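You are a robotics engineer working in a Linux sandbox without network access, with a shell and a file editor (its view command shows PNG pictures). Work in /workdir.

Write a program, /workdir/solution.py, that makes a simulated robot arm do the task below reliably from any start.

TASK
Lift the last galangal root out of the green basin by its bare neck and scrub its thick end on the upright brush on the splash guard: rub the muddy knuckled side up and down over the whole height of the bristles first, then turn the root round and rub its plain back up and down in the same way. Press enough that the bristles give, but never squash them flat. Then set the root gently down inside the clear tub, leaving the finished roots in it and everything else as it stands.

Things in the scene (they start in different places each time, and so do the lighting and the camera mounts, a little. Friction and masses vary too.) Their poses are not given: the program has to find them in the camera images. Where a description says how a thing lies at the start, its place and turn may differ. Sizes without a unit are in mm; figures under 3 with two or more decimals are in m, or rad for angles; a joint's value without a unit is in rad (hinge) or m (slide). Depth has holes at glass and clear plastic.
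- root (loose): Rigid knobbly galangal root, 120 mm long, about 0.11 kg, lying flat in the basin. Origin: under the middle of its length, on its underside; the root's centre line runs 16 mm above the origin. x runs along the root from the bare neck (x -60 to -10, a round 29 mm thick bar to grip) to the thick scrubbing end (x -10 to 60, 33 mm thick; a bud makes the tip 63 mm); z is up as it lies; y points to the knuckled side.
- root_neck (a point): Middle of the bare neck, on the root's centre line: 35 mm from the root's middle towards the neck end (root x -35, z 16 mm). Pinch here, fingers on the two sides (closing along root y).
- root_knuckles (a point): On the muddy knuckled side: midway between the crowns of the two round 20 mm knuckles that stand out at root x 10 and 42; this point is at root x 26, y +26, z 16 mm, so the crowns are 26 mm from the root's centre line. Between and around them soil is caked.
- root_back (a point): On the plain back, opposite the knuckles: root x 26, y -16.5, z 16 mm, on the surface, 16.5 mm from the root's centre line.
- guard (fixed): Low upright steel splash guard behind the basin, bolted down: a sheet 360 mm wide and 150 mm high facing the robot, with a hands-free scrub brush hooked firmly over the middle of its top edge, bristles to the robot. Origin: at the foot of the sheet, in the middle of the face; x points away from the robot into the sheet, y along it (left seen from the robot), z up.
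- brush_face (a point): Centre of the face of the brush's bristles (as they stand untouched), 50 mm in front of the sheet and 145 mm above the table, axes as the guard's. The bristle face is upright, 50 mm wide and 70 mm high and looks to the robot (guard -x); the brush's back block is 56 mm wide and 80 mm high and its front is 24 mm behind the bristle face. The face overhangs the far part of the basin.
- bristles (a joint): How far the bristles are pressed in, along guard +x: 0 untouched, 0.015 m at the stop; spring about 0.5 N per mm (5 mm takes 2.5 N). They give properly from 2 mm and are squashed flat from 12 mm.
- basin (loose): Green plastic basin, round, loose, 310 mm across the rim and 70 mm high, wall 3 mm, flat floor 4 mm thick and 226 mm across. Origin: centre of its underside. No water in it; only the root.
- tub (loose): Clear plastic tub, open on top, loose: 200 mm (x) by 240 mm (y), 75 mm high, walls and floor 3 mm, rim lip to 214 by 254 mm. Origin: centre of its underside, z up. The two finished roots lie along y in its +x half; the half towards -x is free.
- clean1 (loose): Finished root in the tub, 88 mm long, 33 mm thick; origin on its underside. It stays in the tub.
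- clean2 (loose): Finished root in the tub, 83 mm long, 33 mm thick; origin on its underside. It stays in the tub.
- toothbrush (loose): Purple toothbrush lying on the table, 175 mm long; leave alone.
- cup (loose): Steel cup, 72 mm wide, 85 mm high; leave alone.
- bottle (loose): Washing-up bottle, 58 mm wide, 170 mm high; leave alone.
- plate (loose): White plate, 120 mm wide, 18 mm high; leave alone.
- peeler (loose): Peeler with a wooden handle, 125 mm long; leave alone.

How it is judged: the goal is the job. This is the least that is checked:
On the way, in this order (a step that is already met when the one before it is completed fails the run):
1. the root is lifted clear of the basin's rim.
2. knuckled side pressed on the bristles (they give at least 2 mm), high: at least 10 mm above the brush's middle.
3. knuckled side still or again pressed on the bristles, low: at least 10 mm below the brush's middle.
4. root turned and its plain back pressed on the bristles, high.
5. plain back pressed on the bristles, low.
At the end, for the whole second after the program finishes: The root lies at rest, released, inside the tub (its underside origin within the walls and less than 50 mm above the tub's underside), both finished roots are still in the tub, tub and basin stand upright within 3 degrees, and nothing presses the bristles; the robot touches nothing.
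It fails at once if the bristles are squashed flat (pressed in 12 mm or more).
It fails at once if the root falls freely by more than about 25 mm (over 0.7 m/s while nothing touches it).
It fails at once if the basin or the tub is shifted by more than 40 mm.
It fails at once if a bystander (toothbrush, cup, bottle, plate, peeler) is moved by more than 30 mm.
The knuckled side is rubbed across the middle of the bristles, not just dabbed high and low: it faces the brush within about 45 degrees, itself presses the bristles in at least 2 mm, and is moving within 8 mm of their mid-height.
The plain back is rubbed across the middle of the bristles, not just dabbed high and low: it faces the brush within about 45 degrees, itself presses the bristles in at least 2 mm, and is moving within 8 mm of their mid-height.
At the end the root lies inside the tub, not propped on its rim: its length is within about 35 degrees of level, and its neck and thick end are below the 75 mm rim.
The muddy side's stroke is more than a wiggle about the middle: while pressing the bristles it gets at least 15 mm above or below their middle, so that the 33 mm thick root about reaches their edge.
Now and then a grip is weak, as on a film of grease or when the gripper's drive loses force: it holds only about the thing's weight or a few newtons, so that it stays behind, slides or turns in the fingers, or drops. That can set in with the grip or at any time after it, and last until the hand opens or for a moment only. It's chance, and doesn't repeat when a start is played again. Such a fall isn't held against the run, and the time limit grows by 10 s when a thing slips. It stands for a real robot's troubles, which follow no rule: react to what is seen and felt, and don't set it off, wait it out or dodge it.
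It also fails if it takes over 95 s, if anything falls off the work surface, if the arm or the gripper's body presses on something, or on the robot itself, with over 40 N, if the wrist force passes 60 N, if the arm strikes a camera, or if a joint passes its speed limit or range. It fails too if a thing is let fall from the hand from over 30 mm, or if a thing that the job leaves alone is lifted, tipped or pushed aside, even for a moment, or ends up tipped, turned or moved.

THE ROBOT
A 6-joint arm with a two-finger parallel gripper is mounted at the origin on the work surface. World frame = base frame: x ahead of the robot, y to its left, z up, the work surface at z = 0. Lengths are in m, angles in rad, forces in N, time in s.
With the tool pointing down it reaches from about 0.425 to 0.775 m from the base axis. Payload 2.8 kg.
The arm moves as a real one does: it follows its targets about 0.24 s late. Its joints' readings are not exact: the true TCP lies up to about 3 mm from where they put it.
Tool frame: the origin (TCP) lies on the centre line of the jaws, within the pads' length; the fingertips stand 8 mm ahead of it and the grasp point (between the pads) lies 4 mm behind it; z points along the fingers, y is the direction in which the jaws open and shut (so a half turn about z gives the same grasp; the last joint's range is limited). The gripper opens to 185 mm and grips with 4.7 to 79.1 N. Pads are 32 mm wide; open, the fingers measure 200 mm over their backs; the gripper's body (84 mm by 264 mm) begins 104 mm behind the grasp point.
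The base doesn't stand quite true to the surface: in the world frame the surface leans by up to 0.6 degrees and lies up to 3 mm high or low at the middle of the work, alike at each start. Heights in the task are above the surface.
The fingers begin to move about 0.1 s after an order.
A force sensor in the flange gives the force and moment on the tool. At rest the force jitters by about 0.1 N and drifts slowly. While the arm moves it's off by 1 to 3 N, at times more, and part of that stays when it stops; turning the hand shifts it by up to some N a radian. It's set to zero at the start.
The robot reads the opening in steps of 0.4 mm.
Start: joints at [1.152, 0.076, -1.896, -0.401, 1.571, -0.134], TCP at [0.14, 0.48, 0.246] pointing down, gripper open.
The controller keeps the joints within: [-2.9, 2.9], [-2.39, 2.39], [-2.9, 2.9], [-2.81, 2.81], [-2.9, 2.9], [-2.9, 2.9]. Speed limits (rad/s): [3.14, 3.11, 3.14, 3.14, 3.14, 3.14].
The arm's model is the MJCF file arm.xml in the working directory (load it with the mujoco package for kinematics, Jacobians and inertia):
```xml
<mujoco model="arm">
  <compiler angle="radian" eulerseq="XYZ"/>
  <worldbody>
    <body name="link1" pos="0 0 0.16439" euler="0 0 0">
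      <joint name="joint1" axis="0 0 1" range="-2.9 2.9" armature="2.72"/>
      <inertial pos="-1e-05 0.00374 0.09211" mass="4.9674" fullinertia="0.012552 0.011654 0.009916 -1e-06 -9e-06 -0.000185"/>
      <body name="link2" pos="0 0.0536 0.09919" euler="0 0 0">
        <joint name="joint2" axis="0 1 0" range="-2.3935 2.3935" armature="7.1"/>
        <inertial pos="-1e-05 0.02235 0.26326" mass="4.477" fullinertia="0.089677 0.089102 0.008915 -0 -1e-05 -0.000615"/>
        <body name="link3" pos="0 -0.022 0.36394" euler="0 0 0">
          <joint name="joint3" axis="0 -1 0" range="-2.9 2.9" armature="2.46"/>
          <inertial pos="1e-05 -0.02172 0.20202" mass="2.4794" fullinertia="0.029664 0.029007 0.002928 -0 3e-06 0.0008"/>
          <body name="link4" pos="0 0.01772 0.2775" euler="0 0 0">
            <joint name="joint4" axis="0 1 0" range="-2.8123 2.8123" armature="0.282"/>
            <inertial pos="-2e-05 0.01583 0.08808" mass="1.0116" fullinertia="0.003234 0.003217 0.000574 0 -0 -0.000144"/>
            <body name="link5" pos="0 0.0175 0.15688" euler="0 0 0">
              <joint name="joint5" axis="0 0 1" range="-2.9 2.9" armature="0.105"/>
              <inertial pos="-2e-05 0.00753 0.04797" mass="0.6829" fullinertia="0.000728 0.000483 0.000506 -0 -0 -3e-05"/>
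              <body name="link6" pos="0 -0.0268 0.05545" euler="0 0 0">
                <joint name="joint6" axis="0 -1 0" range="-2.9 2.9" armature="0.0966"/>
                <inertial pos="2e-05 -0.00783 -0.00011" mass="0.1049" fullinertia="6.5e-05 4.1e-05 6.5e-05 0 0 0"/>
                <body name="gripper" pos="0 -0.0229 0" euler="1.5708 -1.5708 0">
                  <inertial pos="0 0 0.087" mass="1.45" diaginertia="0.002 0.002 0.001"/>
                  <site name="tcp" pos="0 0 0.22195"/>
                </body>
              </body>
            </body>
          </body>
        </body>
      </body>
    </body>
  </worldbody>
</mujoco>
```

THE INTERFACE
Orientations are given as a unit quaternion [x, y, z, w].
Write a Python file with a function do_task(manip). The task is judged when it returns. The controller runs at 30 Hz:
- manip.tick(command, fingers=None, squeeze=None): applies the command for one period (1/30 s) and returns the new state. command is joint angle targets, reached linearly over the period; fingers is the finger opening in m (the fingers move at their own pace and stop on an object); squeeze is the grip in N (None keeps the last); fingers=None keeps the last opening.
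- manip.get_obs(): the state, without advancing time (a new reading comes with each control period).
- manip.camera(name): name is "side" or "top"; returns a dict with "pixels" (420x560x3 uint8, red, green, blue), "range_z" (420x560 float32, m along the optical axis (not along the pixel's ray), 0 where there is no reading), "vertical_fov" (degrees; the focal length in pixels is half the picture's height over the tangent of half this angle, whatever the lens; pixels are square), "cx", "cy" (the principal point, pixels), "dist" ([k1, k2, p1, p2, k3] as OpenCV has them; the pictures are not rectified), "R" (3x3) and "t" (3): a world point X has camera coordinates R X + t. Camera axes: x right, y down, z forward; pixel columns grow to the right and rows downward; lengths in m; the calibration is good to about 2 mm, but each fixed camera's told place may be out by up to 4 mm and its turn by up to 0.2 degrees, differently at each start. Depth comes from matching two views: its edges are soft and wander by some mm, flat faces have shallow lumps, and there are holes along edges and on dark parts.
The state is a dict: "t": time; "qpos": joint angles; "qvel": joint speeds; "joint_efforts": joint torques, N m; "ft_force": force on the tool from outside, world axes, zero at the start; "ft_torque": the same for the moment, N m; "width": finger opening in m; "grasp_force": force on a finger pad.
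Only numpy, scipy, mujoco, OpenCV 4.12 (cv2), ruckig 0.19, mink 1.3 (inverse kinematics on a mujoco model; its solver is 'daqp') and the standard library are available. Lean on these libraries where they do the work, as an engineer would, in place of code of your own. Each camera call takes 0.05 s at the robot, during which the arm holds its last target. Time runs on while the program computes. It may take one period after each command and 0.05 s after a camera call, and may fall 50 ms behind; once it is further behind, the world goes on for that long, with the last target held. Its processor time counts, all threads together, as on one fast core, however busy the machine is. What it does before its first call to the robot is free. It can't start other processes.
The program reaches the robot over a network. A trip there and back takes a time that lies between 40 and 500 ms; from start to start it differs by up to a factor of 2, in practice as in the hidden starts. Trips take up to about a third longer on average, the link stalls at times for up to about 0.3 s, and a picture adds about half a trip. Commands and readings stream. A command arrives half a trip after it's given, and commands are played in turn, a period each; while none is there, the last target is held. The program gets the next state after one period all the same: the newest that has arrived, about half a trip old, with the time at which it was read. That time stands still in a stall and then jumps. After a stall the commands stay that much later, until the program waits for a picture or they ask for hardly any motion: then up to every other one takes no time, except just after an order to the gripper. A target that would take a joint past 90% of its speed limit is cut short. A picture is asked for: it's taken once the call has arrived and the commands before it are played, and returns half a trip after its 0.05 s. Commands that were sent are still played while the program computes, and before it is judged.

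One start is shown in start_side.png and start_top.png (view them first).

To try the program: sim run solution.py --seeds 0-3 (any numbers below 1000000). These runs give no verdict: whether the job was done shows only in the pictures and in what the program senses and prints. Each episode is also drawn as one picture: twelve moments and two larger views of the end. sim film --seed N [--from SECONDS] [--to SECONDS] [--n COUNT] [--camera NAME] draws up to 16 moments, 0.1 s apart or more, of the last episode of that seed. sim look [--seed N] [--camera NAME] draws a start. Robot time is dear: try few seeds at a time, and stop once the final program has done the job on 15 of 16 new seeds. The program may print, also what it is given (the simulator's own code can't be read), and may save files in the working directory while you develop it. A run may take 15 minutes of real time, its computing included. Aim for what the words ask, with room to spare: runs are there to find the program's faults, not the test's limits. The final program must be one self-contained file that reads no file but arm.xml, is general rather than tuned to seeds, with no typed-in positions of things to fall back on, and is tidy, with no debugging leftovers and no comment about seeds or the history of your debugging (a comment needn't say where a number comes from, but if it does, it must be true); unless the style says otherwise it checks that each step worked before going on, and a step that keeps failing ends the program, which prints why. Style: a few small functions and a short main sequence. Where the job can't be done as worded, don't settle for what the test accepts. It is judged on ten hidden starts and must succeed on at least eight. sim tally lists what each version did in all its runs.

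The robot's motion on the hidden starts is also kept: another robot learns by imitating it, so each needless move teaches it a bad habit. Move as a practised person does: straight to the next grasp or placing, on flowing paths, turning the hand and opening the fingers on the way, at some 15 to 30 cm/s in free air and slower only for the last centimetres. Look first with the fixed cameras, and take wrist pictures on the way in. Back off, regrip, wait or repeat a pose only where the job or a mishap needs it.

View /workdir/start_side.png

View /workdir/start_top.png

```bash
cd /workdir; ls -la; cat arm.xml | head -5; sim --help; sim run --help; sim look --help; nproc; python -V; python -c "import matplotlib"
```

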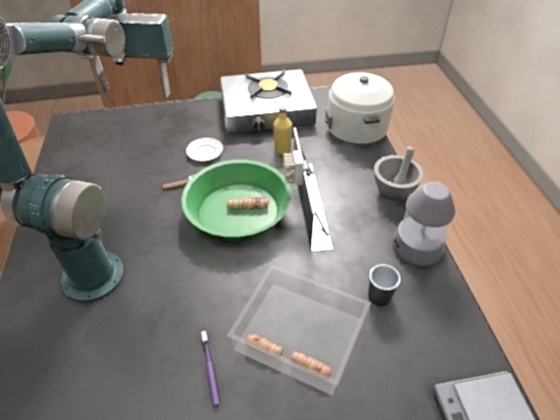

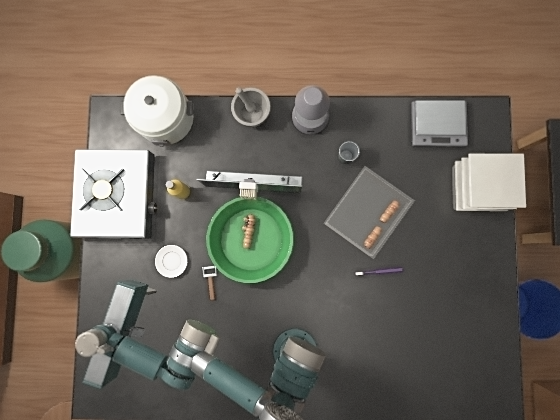

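```text
total 608
drwxr-xr-x  3 agent agent   4096 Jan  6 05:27 .
drwxr-xr-x 23 root  root    4096 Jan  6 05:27 ..
-rw-r--r--  1 agent agent   2077 Jan  1  1970 arm.xml
drwxr-xr-x  2 agent agent   4096 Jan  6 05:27 pics
-rw-r--r--  1 agent agent 295795 Jan  1  1970 start_side.png
-rw-r--r--  1 agent agent 306326 Jan  1  1970 start_top.png
<mujoco model="arm">
  <compiler angle="radian" eulerseq="XYZ"/>
  <worldbody>
    <body name="link1" pos="0 0 0.16439" euler="0 0 0">
      <joint name="joint1" axis="0 0 1" range="-2.9 2.9" armature="2.72"/>
usage: sim [-h] {run,look,film,tally} ...

positional arguments:
  {run,look,film,tally}

options:
  -h, --help            show this help message and exit
usage: sim run [-h] [--seeds SEEDS] [--film] program

positional arguments:
  program

options:
  -h, --help     show this help message and exit
  --seeds SEEDS
  --film
usage: sim look [-h] [--seed SEED] [--camera CAMERA]

options:
  -h, --help       show this help message and exit
  --seed SEED
  --camera CAMERA
4
Python 3.13.15
Traceback (most recent call last):
  File "<string>", line 1, in <module>
    import matplotlib
ModuleNotFoundError: No module named 'matplotlib'
```

```bash
cd /workdir; mkdir -p data; cat > grab.py <<'E'
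import numpy as np, pickle, time, os
def do_task(manip):
    o=manip.get_obs()
    d={'obs':o}
    for n in ('side','top','side','top'):
        d.setdefault(n,[]).append(manip.camera(n))
        print(n, manip.get_obs()['t'])
    k=len(os.listdir('data'))
    pickle.dump(d,open(f'data/s{k}.pkl','wb'))
    print(k,o)
    for n in ('side','top'):
        print({a:b for a,b in d[n][0].items() if a not in('pixels','range_z')})
E
sim run grab.py --seeds 0-1; ls data pics; sim look --seed 2; sim film --help
```

```text
seed 0: ran (2.21 s)
  peaks (forces smoothed over 0.04 s; joint_speed as a share of its limit): {'wrist_N': 0.15, 'joint_speed': 0.0}
  printed:
    side 0.1667
    top 0.375
    side 0.625
    top 0.8417
    0 {'t': 0.0, 'qpos': array([ 1.15198477,  0.07674065, -1.89643044, -0.40047256,  1.57079778,
           -0.13402885]), 'qvel': array([ 1.25201148e-03, -7.38541552e-04, -2.86800143e-03, -1.30366299e-03,
           -2.29483324e-03, -9.67708820e-05]), 'joint_efforts': array([ 1.19780055e-01, -2.75664803e+01,  2.37967726e+01, -5.42296644e+00,
            5.02989420e-03,  4.71517789e-03]), 'ft_force': array([0., 0., 0.]), 'ft_torque': array([-4.10507518e-05, -5.77597192e-04,  3.49394548e-04]), 'grasp_force': 0.0, 'width': 0.184465}
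    {'vertical_fov': 50.27427566791603, 'cx': 277.980715450857, 'cy': 214.19404540815472, 'dist': array([-0.04875582,  0.        ,  0.        ,  0.        ,  0.        ]), 'R': array([[ 0.98529304, -0.1704419 ,  0.01213224],
           [-0.11598649, -0.71925515, -0.68499574],
           [ 0.12547815,  0.67351436, -0.72844605]]), 't': array([-0.50094787,  0.14640403,  1.15023247])}
    {'vertical_fov': 53.40167146581768, 'cx': 282.6401775237287, 'cy': 211.45037723799507, 'dist': array([0.01088274, 0.        , 0.        , 0.        , 0.        ]), 'R': array([[-0.00593393, -0.99995472,  0.00743981],
           [-0.99262576,  0.00498932, -0.12111648],
           [ 0.12107387, -0.00810364, -0.99261042]]), 't': array([0.02134413, 0.51686135, 1.49426531])}
seed 1: ran (2.26 s)
  peaks (forces smoothed over 0.04 s; joint_speed as a share of its limit): {'wrist_N': 0.15, 'joint_speed': 0.0}
  printed:
    side 0.1667
    top 0.4167
    side 0.6583
    top 0.8917
    1 {'t': 0.0, 'qpos': array([ 1.15199823,  0.07675299, -1.89644921, -0.40048596,  1.57080158,
           -0.13399324]), 'qvel': array([-0.00067963,  0.00062313, -0.00245602, -0.00025737,  0.00308032,
            0.00234052]), 'joint_efforts': array([ 1.22302603e-01, -2.75817341e+01,  2.38025299e+01, -5.42123893e+00,
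            1.78842367e-02,  1.08947303e-02]), 'ft_force': array([0., 0., 0.]), 'ft_torque': array([0.00669468, 0.00446286, 0.00252263]), 'grasp_force': 0.0, 'width': 0.184465}
    {'vertical_fov': 50.27427566791603, 'cx': 277.980715450857, 'cy': 214.19404540815472, 'dist': array([-0.04875582,  0.        ,  0.        ,  0.        ,  0.        ]), 'R': array([[ 0.980731  , -0.19490466, -0.01337438],
           [-0.15228264, -0.71978797, -0.67728522],
           [ 0.12237932,  0.6662713 , -0.73559898]]), 't': array([-0.49007829,  0.17199656,  1.15333983])}
    {'vertical_fov': 53.40167146581768, 'cx': 282.6401775237287, 'cy': 211.45037723799507, 'dist': array([0.01088274, 0.        , 0.        , 0.        , 0.        ]), 'R': array([[-0.02011948, -0.99979241,  0.00321602],
           [-0.99157503,  0.01954222, -0.12805099],
           [ 0.12796156, -0.00576525, -0.99176237]]), 't': array([0.04215901, 0.51446802, 1.51492295])}
2 run
data:
s0.pkl
s1.pkl

pics:
picture: /workdir/pics/look_1.png
usage: sim film [-h] [--seed SEED] [--from START] [--to STOP] [--n N]
                [--camera CAMERA]

options:
  -h, --help       show this help message and exit
  --seed SEED
  --from START
  --to STOP
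  --n N
  --camera CAMERA
```

```bash
cd /workdir; sed -i '/print/d' grab.py; sim run grab.py --seeds 2-11 | grep -c ran; ls data pics; cat > v.py <<'E'
import pickle,cv2,numpy as np
for n in('top','side'):
    ims=[pickle.load(open(f'data/s{k}.pkl','rb'))[n][0]['pixels'][...,::-1] for k in range(12)]
    cv2.imwrite(f'pics/all_{n}.png',np.vstack([np.hstack(ims[i*3:i*3+3]) for i in range(4)]))
E
python v.py
```

View /workdir/pics/all_top.png

View /workdir/pics/all_side.png

```text
0
data:
s0.pkl
s1.pkl

pics:
look_1.png
Traceback (most recent call last):
  File "/workdir/v.py", line 3, in <module>
    ims=[pickle.load(open(f'data/s{k}.pkl','rb'))[n][0]['pixels'][...,::-1] for k in range(12)]
                     ~~~~^^^^^^^^^^^^^^^^^^^^^^^
FileNotFoundError: [Errno 2] No such file or directory: 'data/s2.pkl'
```

```text
The path /workdir/pics/all_top.png does not exist. Please provide a valid path.
```

```text
The path /workdir/pics/all_side.png does not exist. Please provide a valid path.
```

```bash
cd /workdir; sed -i '/for n in (.side.,.top.):$/d' grab.py; cat grab.py; sim run grab.py --seeds 2-11 | grep -c ran; python v.py
```

View /workdir/pics/all_top.png

View /workdir/pics/all_side.png

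```text
import numpy as np, pickle, time, os
def do_task(manip):
    o=manip.get_obs()
    d={'obs':o}
    for n in ('side','top','side','top'):
        d.setdefault(n,[]).append(manip.camera(n))
    k=len(os.listdir('data'))
    pickle.dump(d,open(f'data/s{k}.pkl','wb'))
10
```

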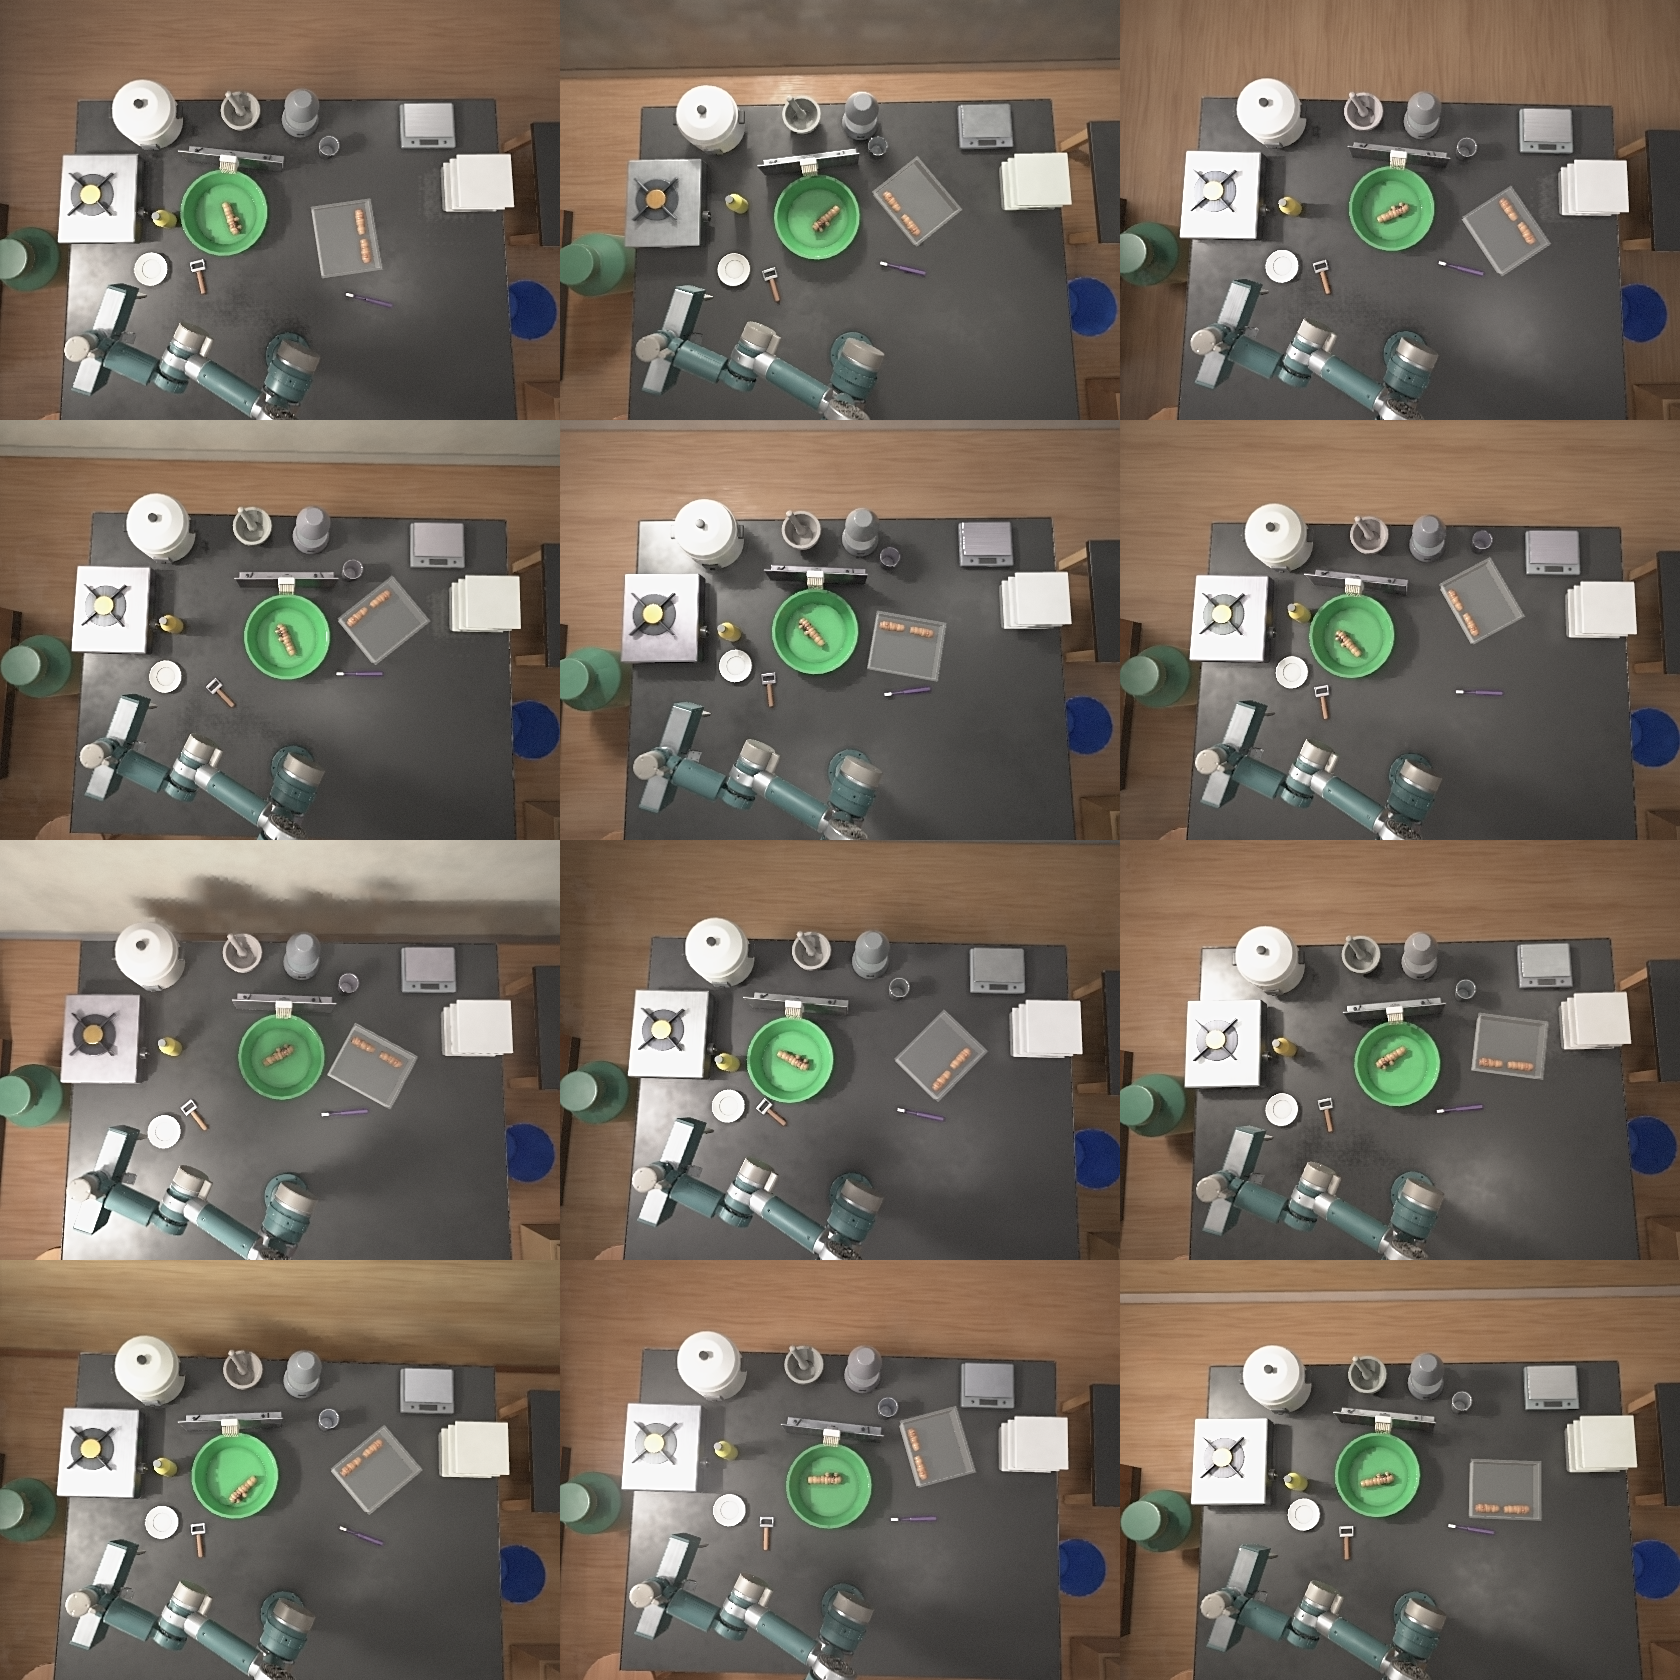

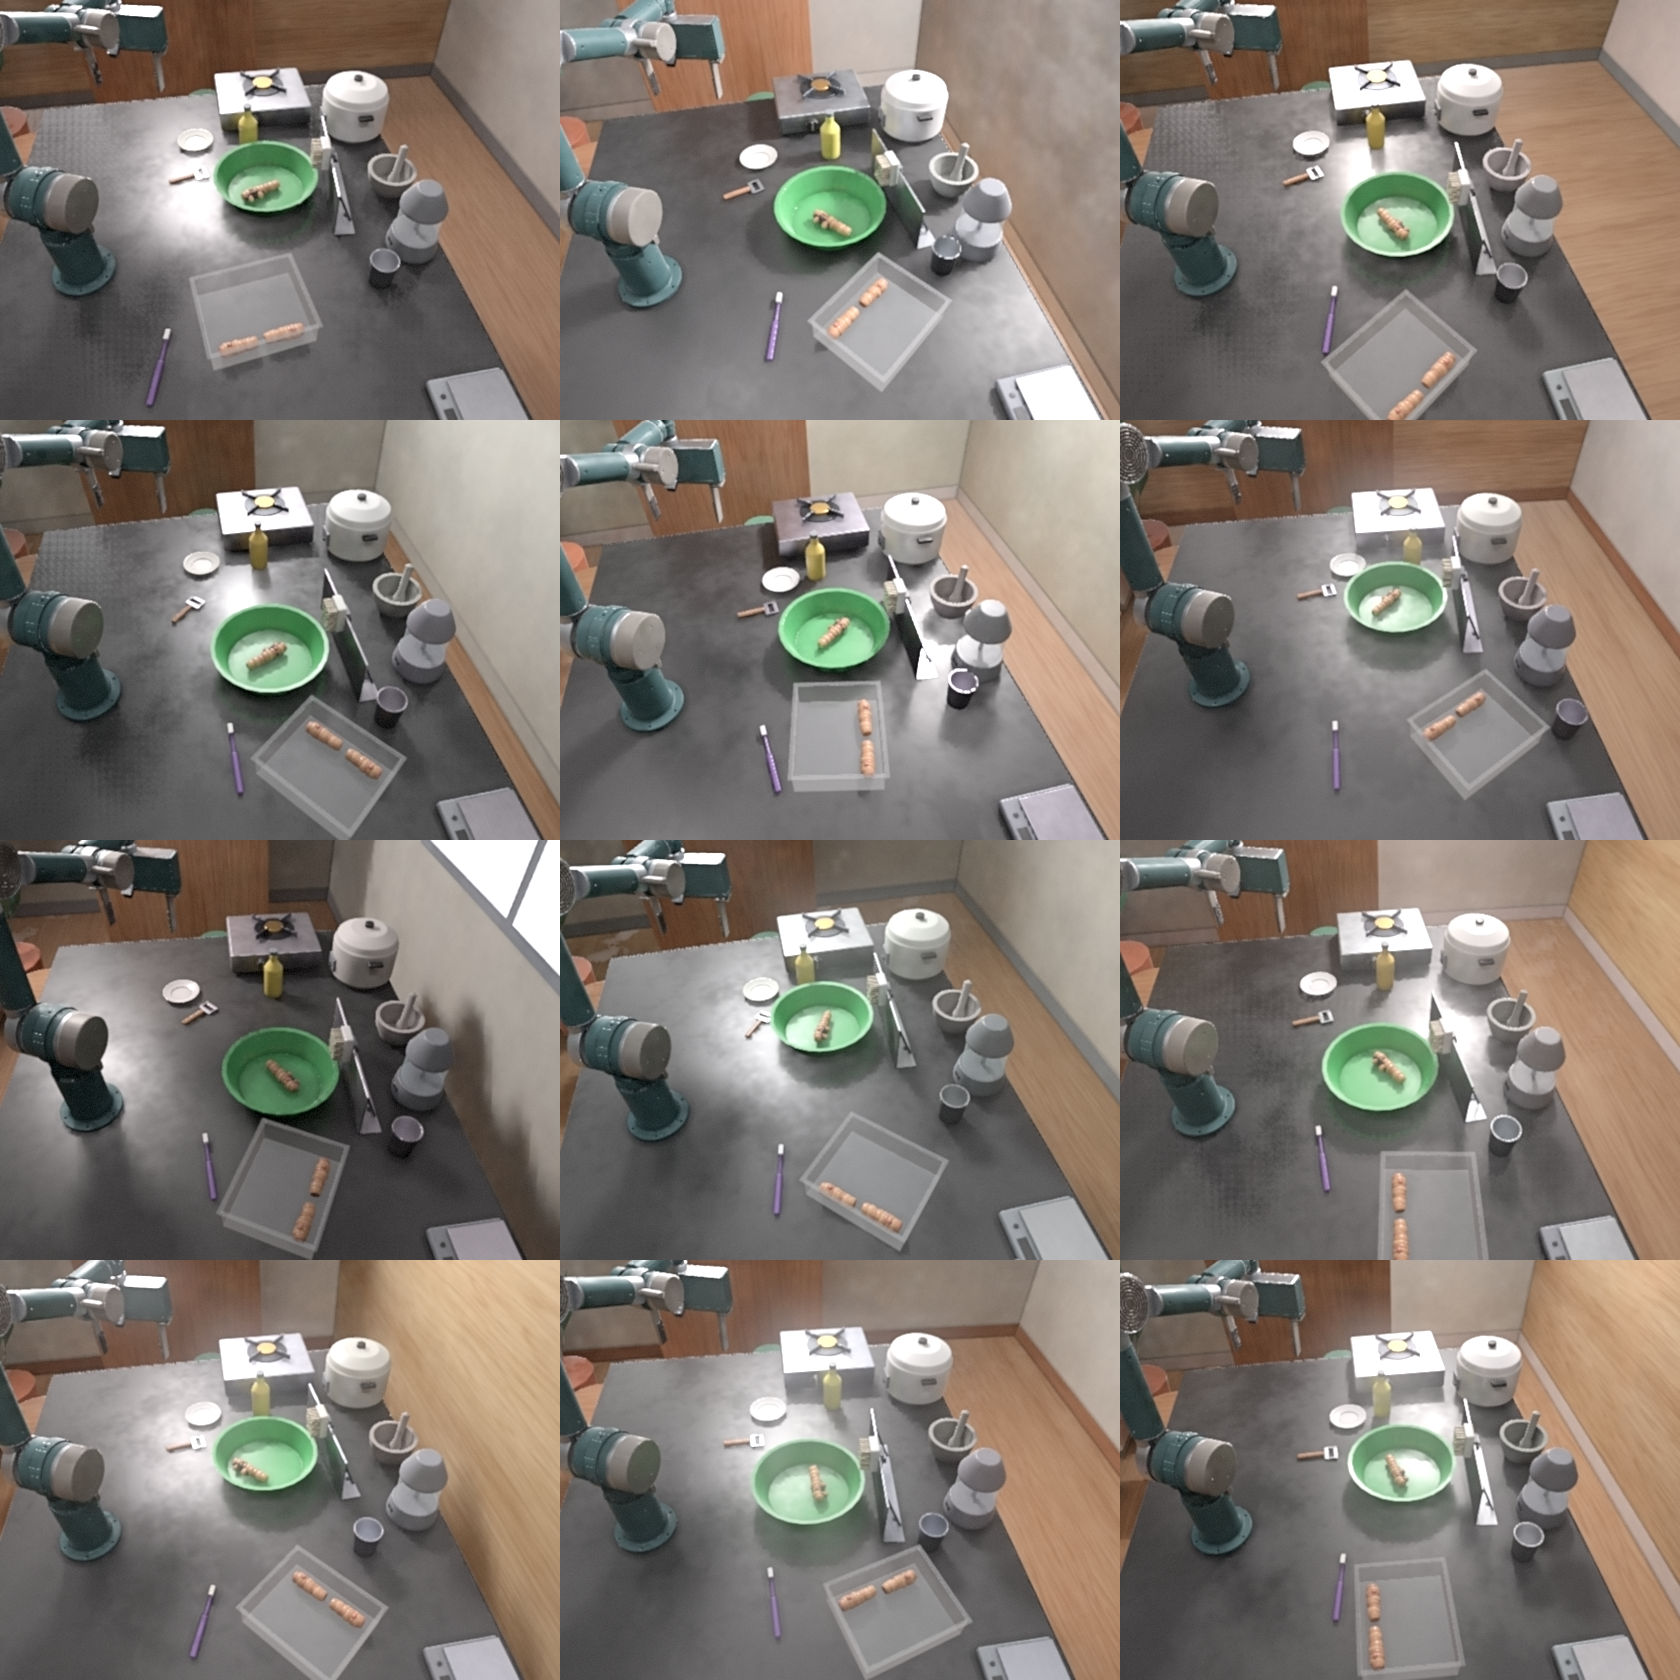

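```bash
cd /workdir; cat > u.py <<'E'
import pickle,cv2,numpy as np
def load(k): return pickle.load(open(f'data/s{k}.pkl','rb'))
def K(c):
    f=210/np.tan(np.radians(c['vertical_fov'])/2); return np.array([[f,0,c['cx']],[0,f,c['cy']],[0,0,1]])
def cloud(c):
    u,v=np.meshgrid(np.arange(560.),np.arange(420.))
    n=cv2.undistortPoints(np.stack([u,v],-1).reshape(-1,1,2),K(c),c['dist']).reshape(420,560,2)
    P=np.dstack([n,np.ones((420,560))])*c['range_z'][...,None]
    return (P-c['t'])@c['R']
def hm(c,lo=-.02,hi=.2):
    z=cloud(c)[...,2]; im=cv2.applyColorMap(np.clip((z-lo)/(hi-lo)*255,0,255).astype('u1'),cv2.COLORMAP_TURBO); im[c['range_z']==0]=0; return im
E
cat > v.py <<'E'
from u import *
for n,sl in(('top',np.s_[130:290,160:440]),('side',np.s_[110:420,180:420])):
    rows=[]
    for k in (0,1,4):
        c=load(k)[n][0]
        a=[cv2.resize(x[sl],None,fx=3 if n=='top' else 2.4,fy=3 if n=='top' else 2.4,interpolation=cv2.INTER_NEAREST) for x in (c['pixels'][...,::-1],hm(c))]
        rows.append(np.hstack(a) if n=='top' else np.vstack(a))
    cv2.imwrite(f'pics/z_{n}.png',np.vstack(rows) if n=='top' else np.hstack(rows))
E
python v.py
```

View /workdir/pics/z_top.png

View /workdir/pics/z_side.png

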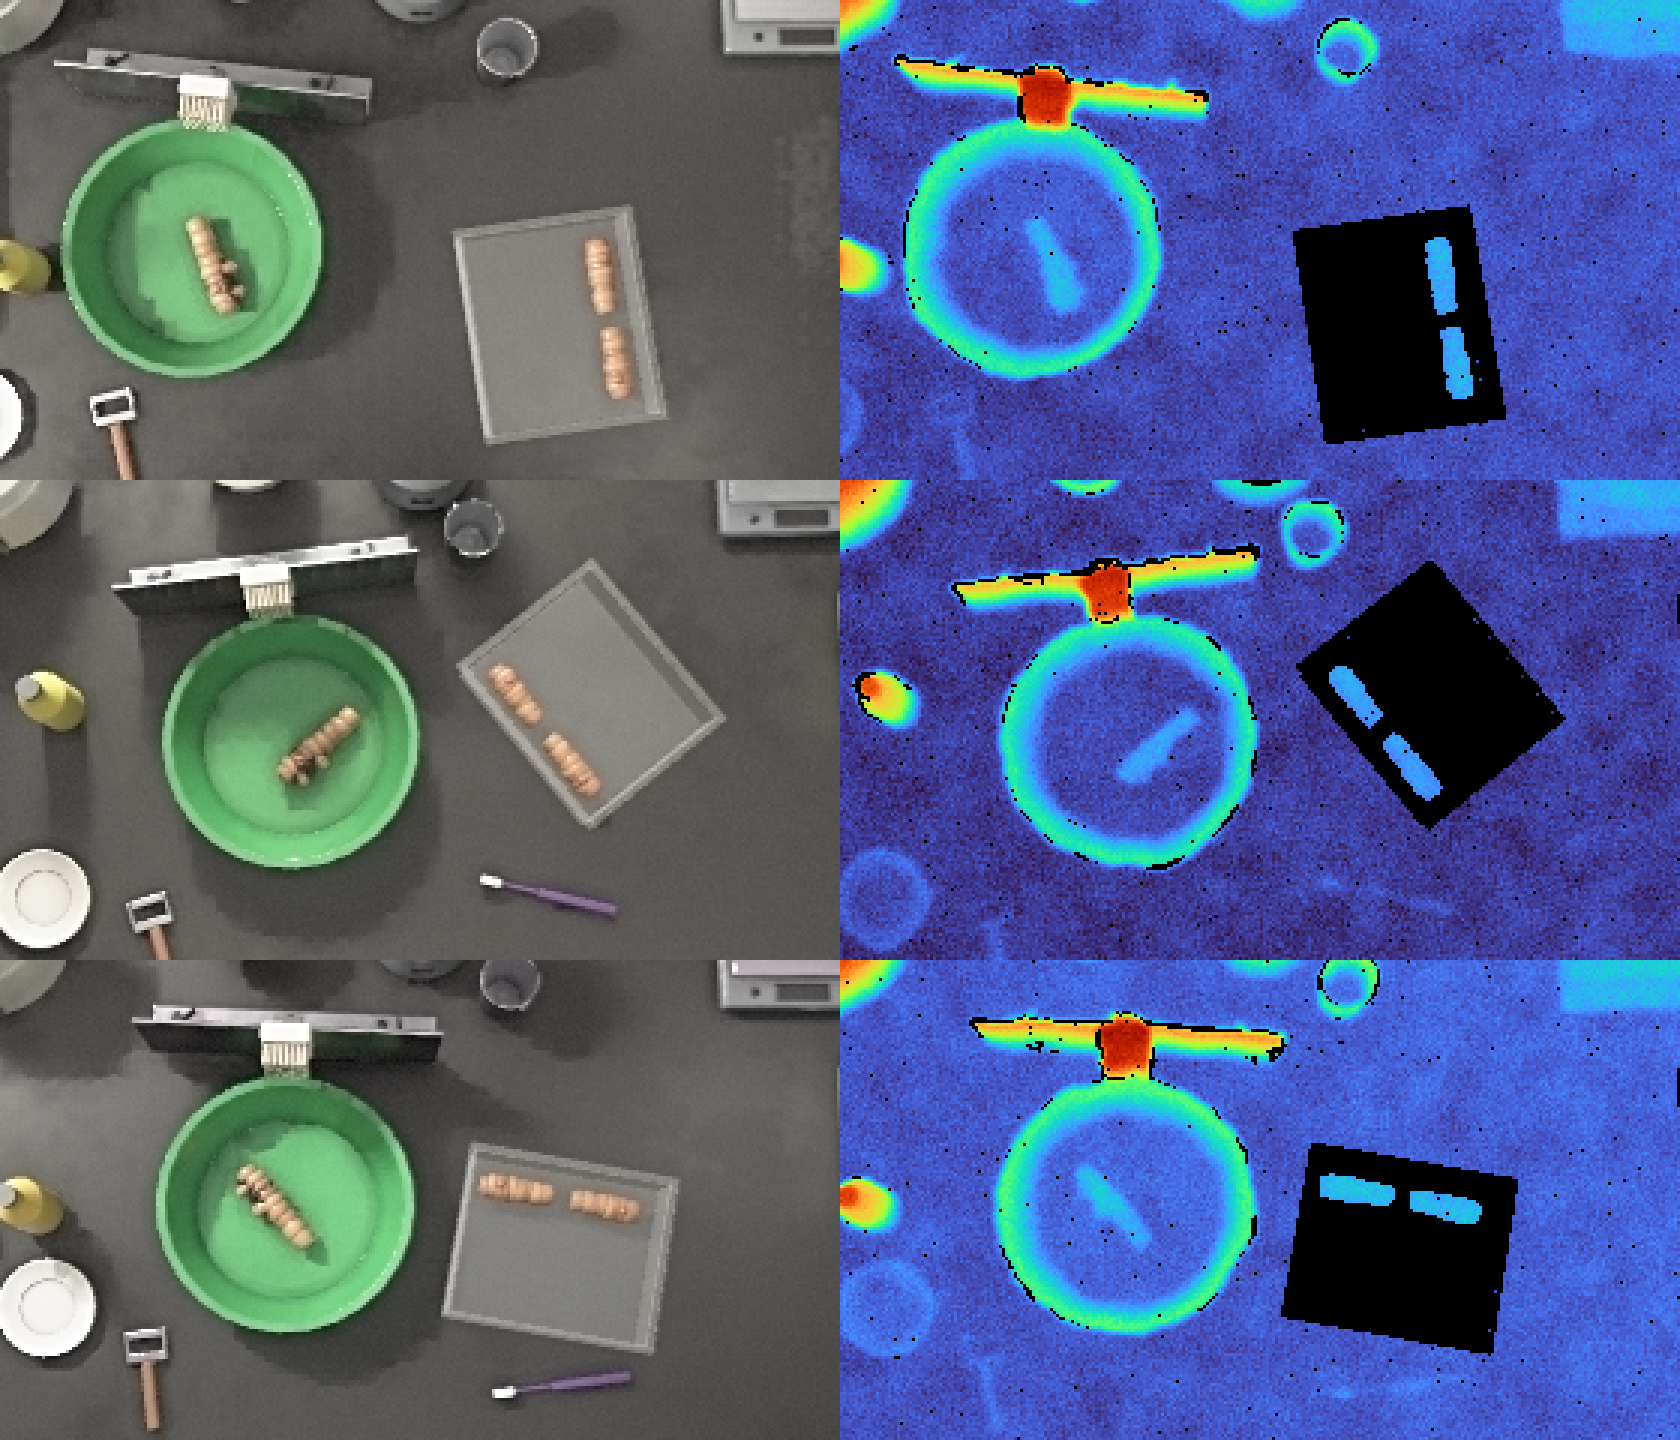

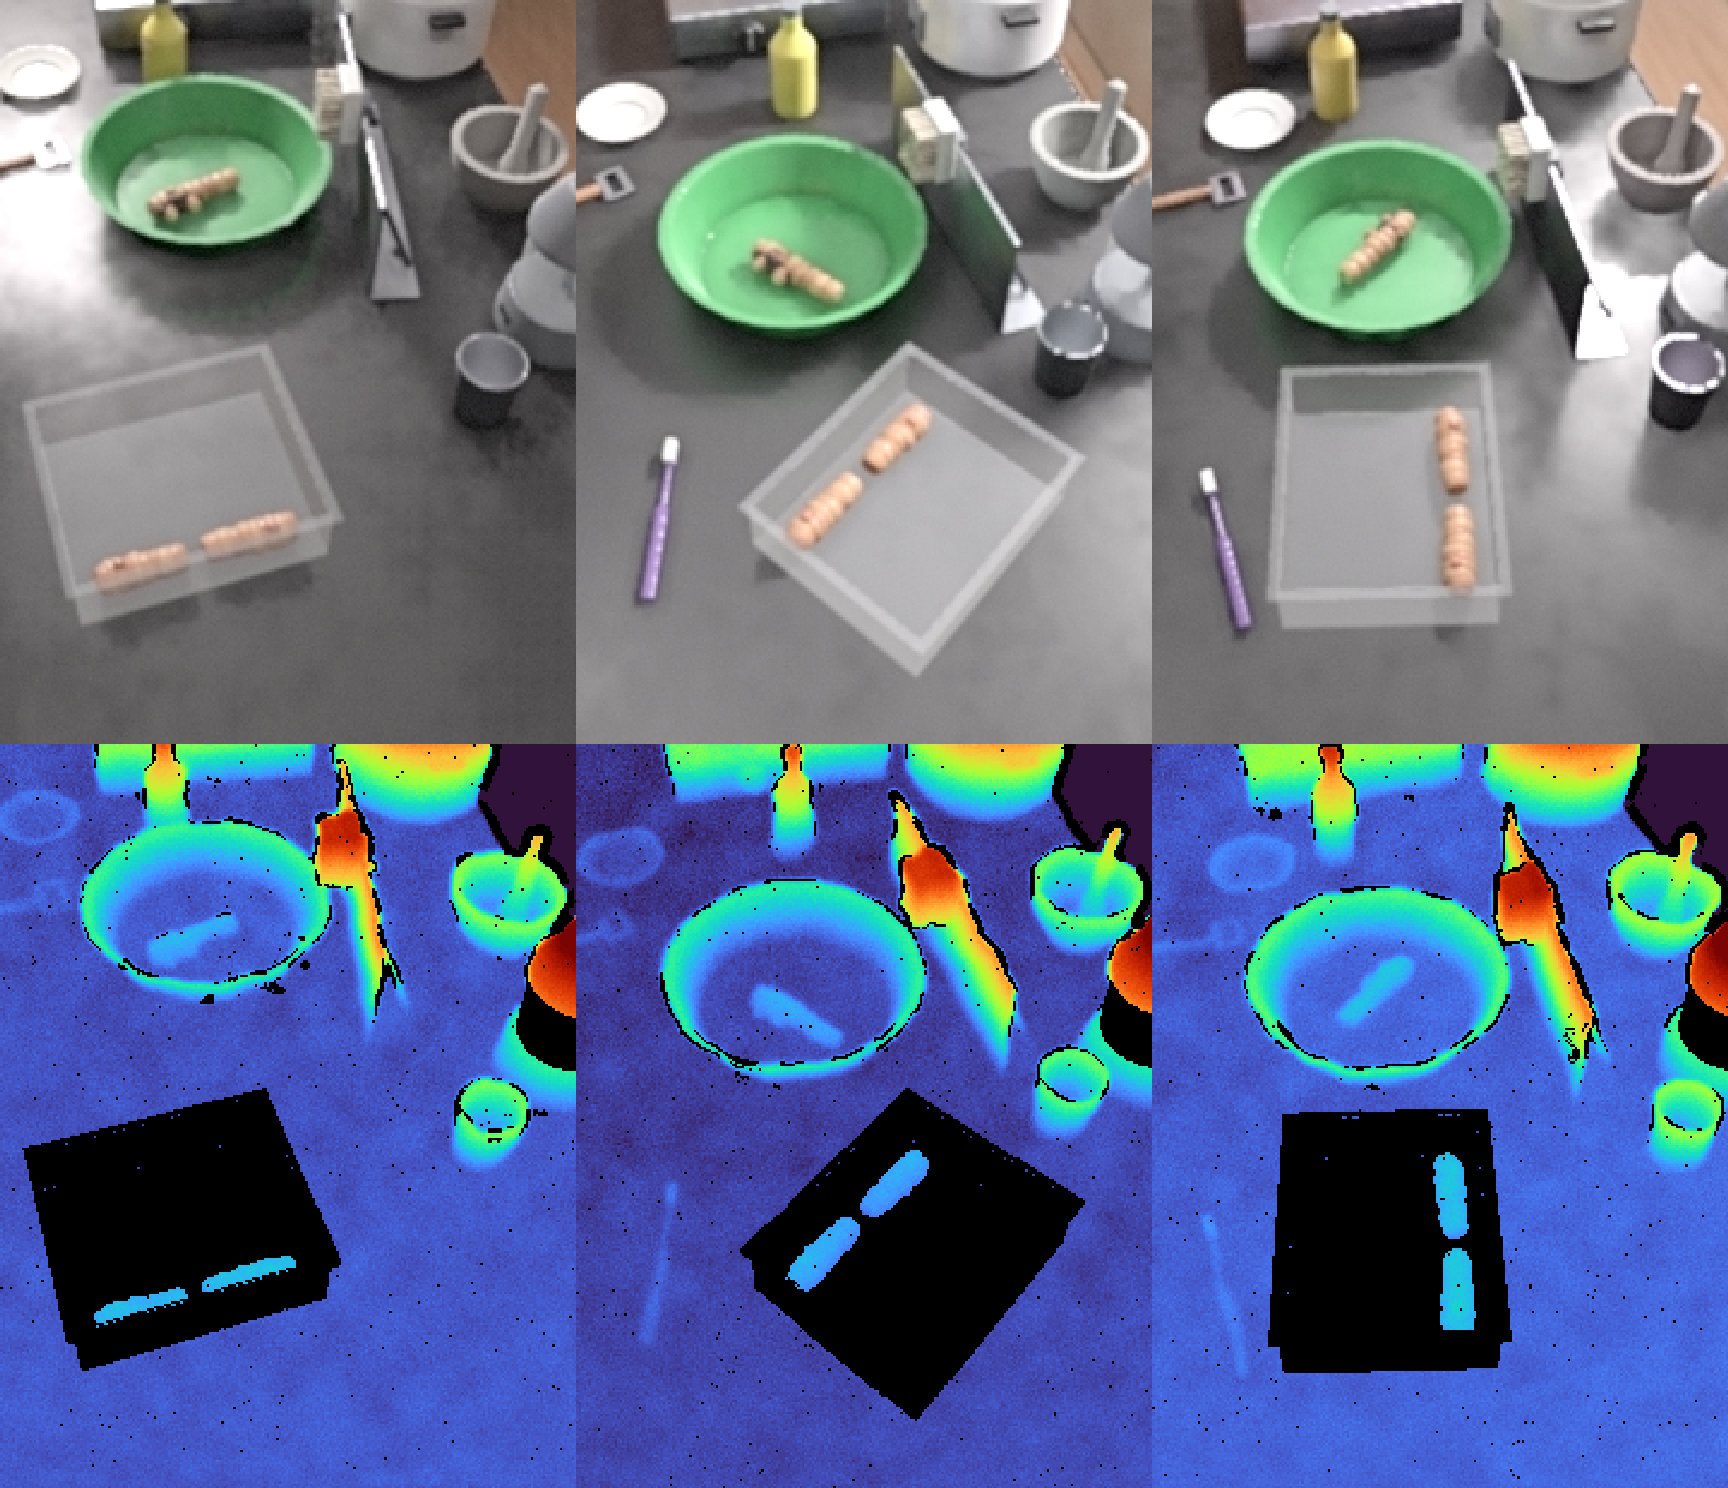

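```bash
cd /workdir; cat > v.py <<'E'
from u import *
for n in('top','side'):
  A=[]
  for k in range(12):
   for j in (0,1):
    c=load(k)[n][j]; P=cloud(c)[c['range_z']>0]
    P=P[(P[:,0]>.1)&(P[:,0]<.8)&(abs(P[:,1])<.55)&(abs(P[:,2])<.025)]
    for it in range(5):
        X=np.c_[P[:,0]-.55,P[:,1],np.ones(len(P))]; w=np.linalg.lstsq(X,P[:,2],rcond=None)[0]; r=P[:,2]-X@w; P=P[abs(r)<2.5*r.std()]
    A.append(w*1000)
    if j==0:print(n,k,np.round(w*1000,1),round(r.std()*1000,1),np.round(-c['R'].T@c['t'],3))
  print(np.mean(A,0),np.std(A,0))
ims=[]
for k in range(12):
    d=load(k); r=[]
    for n in('top','side'):
        c=d[n][0]; im=c['pixels'].astype(int); P=cloud(c)
        g=(im[...,1]>im[...,0]+25)&(im[...,1]>im[...,2]+25)&(P[...,2]>-.02)&(P[...,2]<.1)
        v,u=np.nonzero(g); v,u=int(np.median(v)),int(np.median(u))
        r.append(cv2.resize(c['pixels'][v-35:v+35,u-35:u+35,::-1],None,fx=4,fy=4,interpolation=cv2.INTER_CUBIC))
    ims.append(np.hstack(r))
cv2.imwrite('pics/r.png',np.vstack([np.hstack(ims[i*3:i*3+3]) for i in range(4)]))
import mujoco
m=mujoco.MjModel.from_xml_path('arm.xml');d=mujoco.MjData(m);d.qpos[:]=load(0)['obs']['qpos'];mujoco.mj_forward(m,d);print(d.site_xpos,d.site_xmat.reshape(3,3),d.xpos)
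E
python v.py
```

View /workdir/pics/r.png

View /workdir/pics/look_1.png

```text
top 0 [ 4.  -3.4 -1.7] 4.0 [0.332 0.031 1.546]
top 1 [ 4.1 -1.5 -6.5] 4.2 [0.317 0.041 1.568]
top 2 [ 7.2 -5.1 -2.5] 4.1 [0.327 0.059 1.571]
top 3 [ 5.4 -8.2  5.2] 4.0 [0.34  0.042 1.573]
top 4 [ 5.9 -4.4  3.4] 4.0 [0.326 0.053 1.559]
top 5 [ 3.6 -5.3 -7.7] 4.1 [0.318 0.028 1.573]
top 6 [ 5.5 -9.2 -0.8] 4.1 [0.354 0.027 1.561]
top 7 [ 7.  -5.4 -0.7] 3.9 [0.315 0.032 1.552]
top 8 [ 4.5 -6.  -3.4] 4.0 [0.325 0.04  1.572]
top 9 [ 4.1 -4.  -2.2] 4.1 [0.348 0.051 1.562]
top 10 [ 4.9 -3.3  1.2] 4.1 [0.353 0.033 1.578]
top 11 [ 3.3 -6.5 -1.2] 4.1 [0.324 0.033 1.578]
[ 4.90586328 -5.2163547  -1.41281162] [1.25898507 2.02293581 3.48864842]
side 0 [ 1.4 -4.1  0.3] 2.2 [ 0.366 -0.755  0.944]
side 1 [ 3.2 -6.5 -5.3] 2.3 [ 0.366 -0.74   0.958]
side 2 [ 8.  -5.  -1.5] 2.3 [ 0.361 -0.737  0.98 ]
side 3 [ 4.8 -9.9 -6.2] 2.3 [ 0.346 -0.733  0.944]
side 4 [ 5.1 -4.4  4.8] 2.3 [ 0.35  -0.743  0.963]
side 5 [ 3.1 -4.   0.8] 2.3 [ 0.381 -0.767  0.973]
side 6 [ 7.  -6.8  0.9] 2.3 [ 0.367 -0.756  0.956]
side 7 [ 4.7 -6.2 -2.6] 2.3 [ 0.348 -0.76   0.963]
side 8 [ 2.6 -2.7 -3.9] 2.4 [ 0.38  -0.739  0.968]
side 9 [ 2.5 -7.7  2.2] 2.4 [ 0.381 -0.752  0.981]
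side 10 [ 1.9 -2.8  2.6] 2.4 [ 0.383 -0.737  0.982]
side 11 [ 4.3 -4.7  3. ] 2.4 [ 0.372 -0.756  0.985]
[ 4.00488284 -5.40881647 -0.39602329] [1.99109287 1.95893365 3.33350258]
[[0.14027901 0.47944009 0.24572522]] [[ 2.80951716e-01  9.59721588e-01 -7.78429782e-04]
 [ 9.59720053e-01 -2.80952675e-01 -1.73617523e-03]
 [-1.88494678e-03 -2.59293261e-04 -9.99998190e-01]] [[ 0.          0.          0.        ]
 [ 0.          0.          0.16439   ]
 [-0.04896751  0.02179778  0.26358   ]
 [-0.01752202  0.03834107  0.62644888]
 [ 0.07012867  0.27881638  0.51777862]
 [ 0.11794021  0.42925425  0.5174802 ]
 [ 0.14046953  0.47986522  0.49057478]
 [ 0.14045178  0.47982544  0.46767482]]
```

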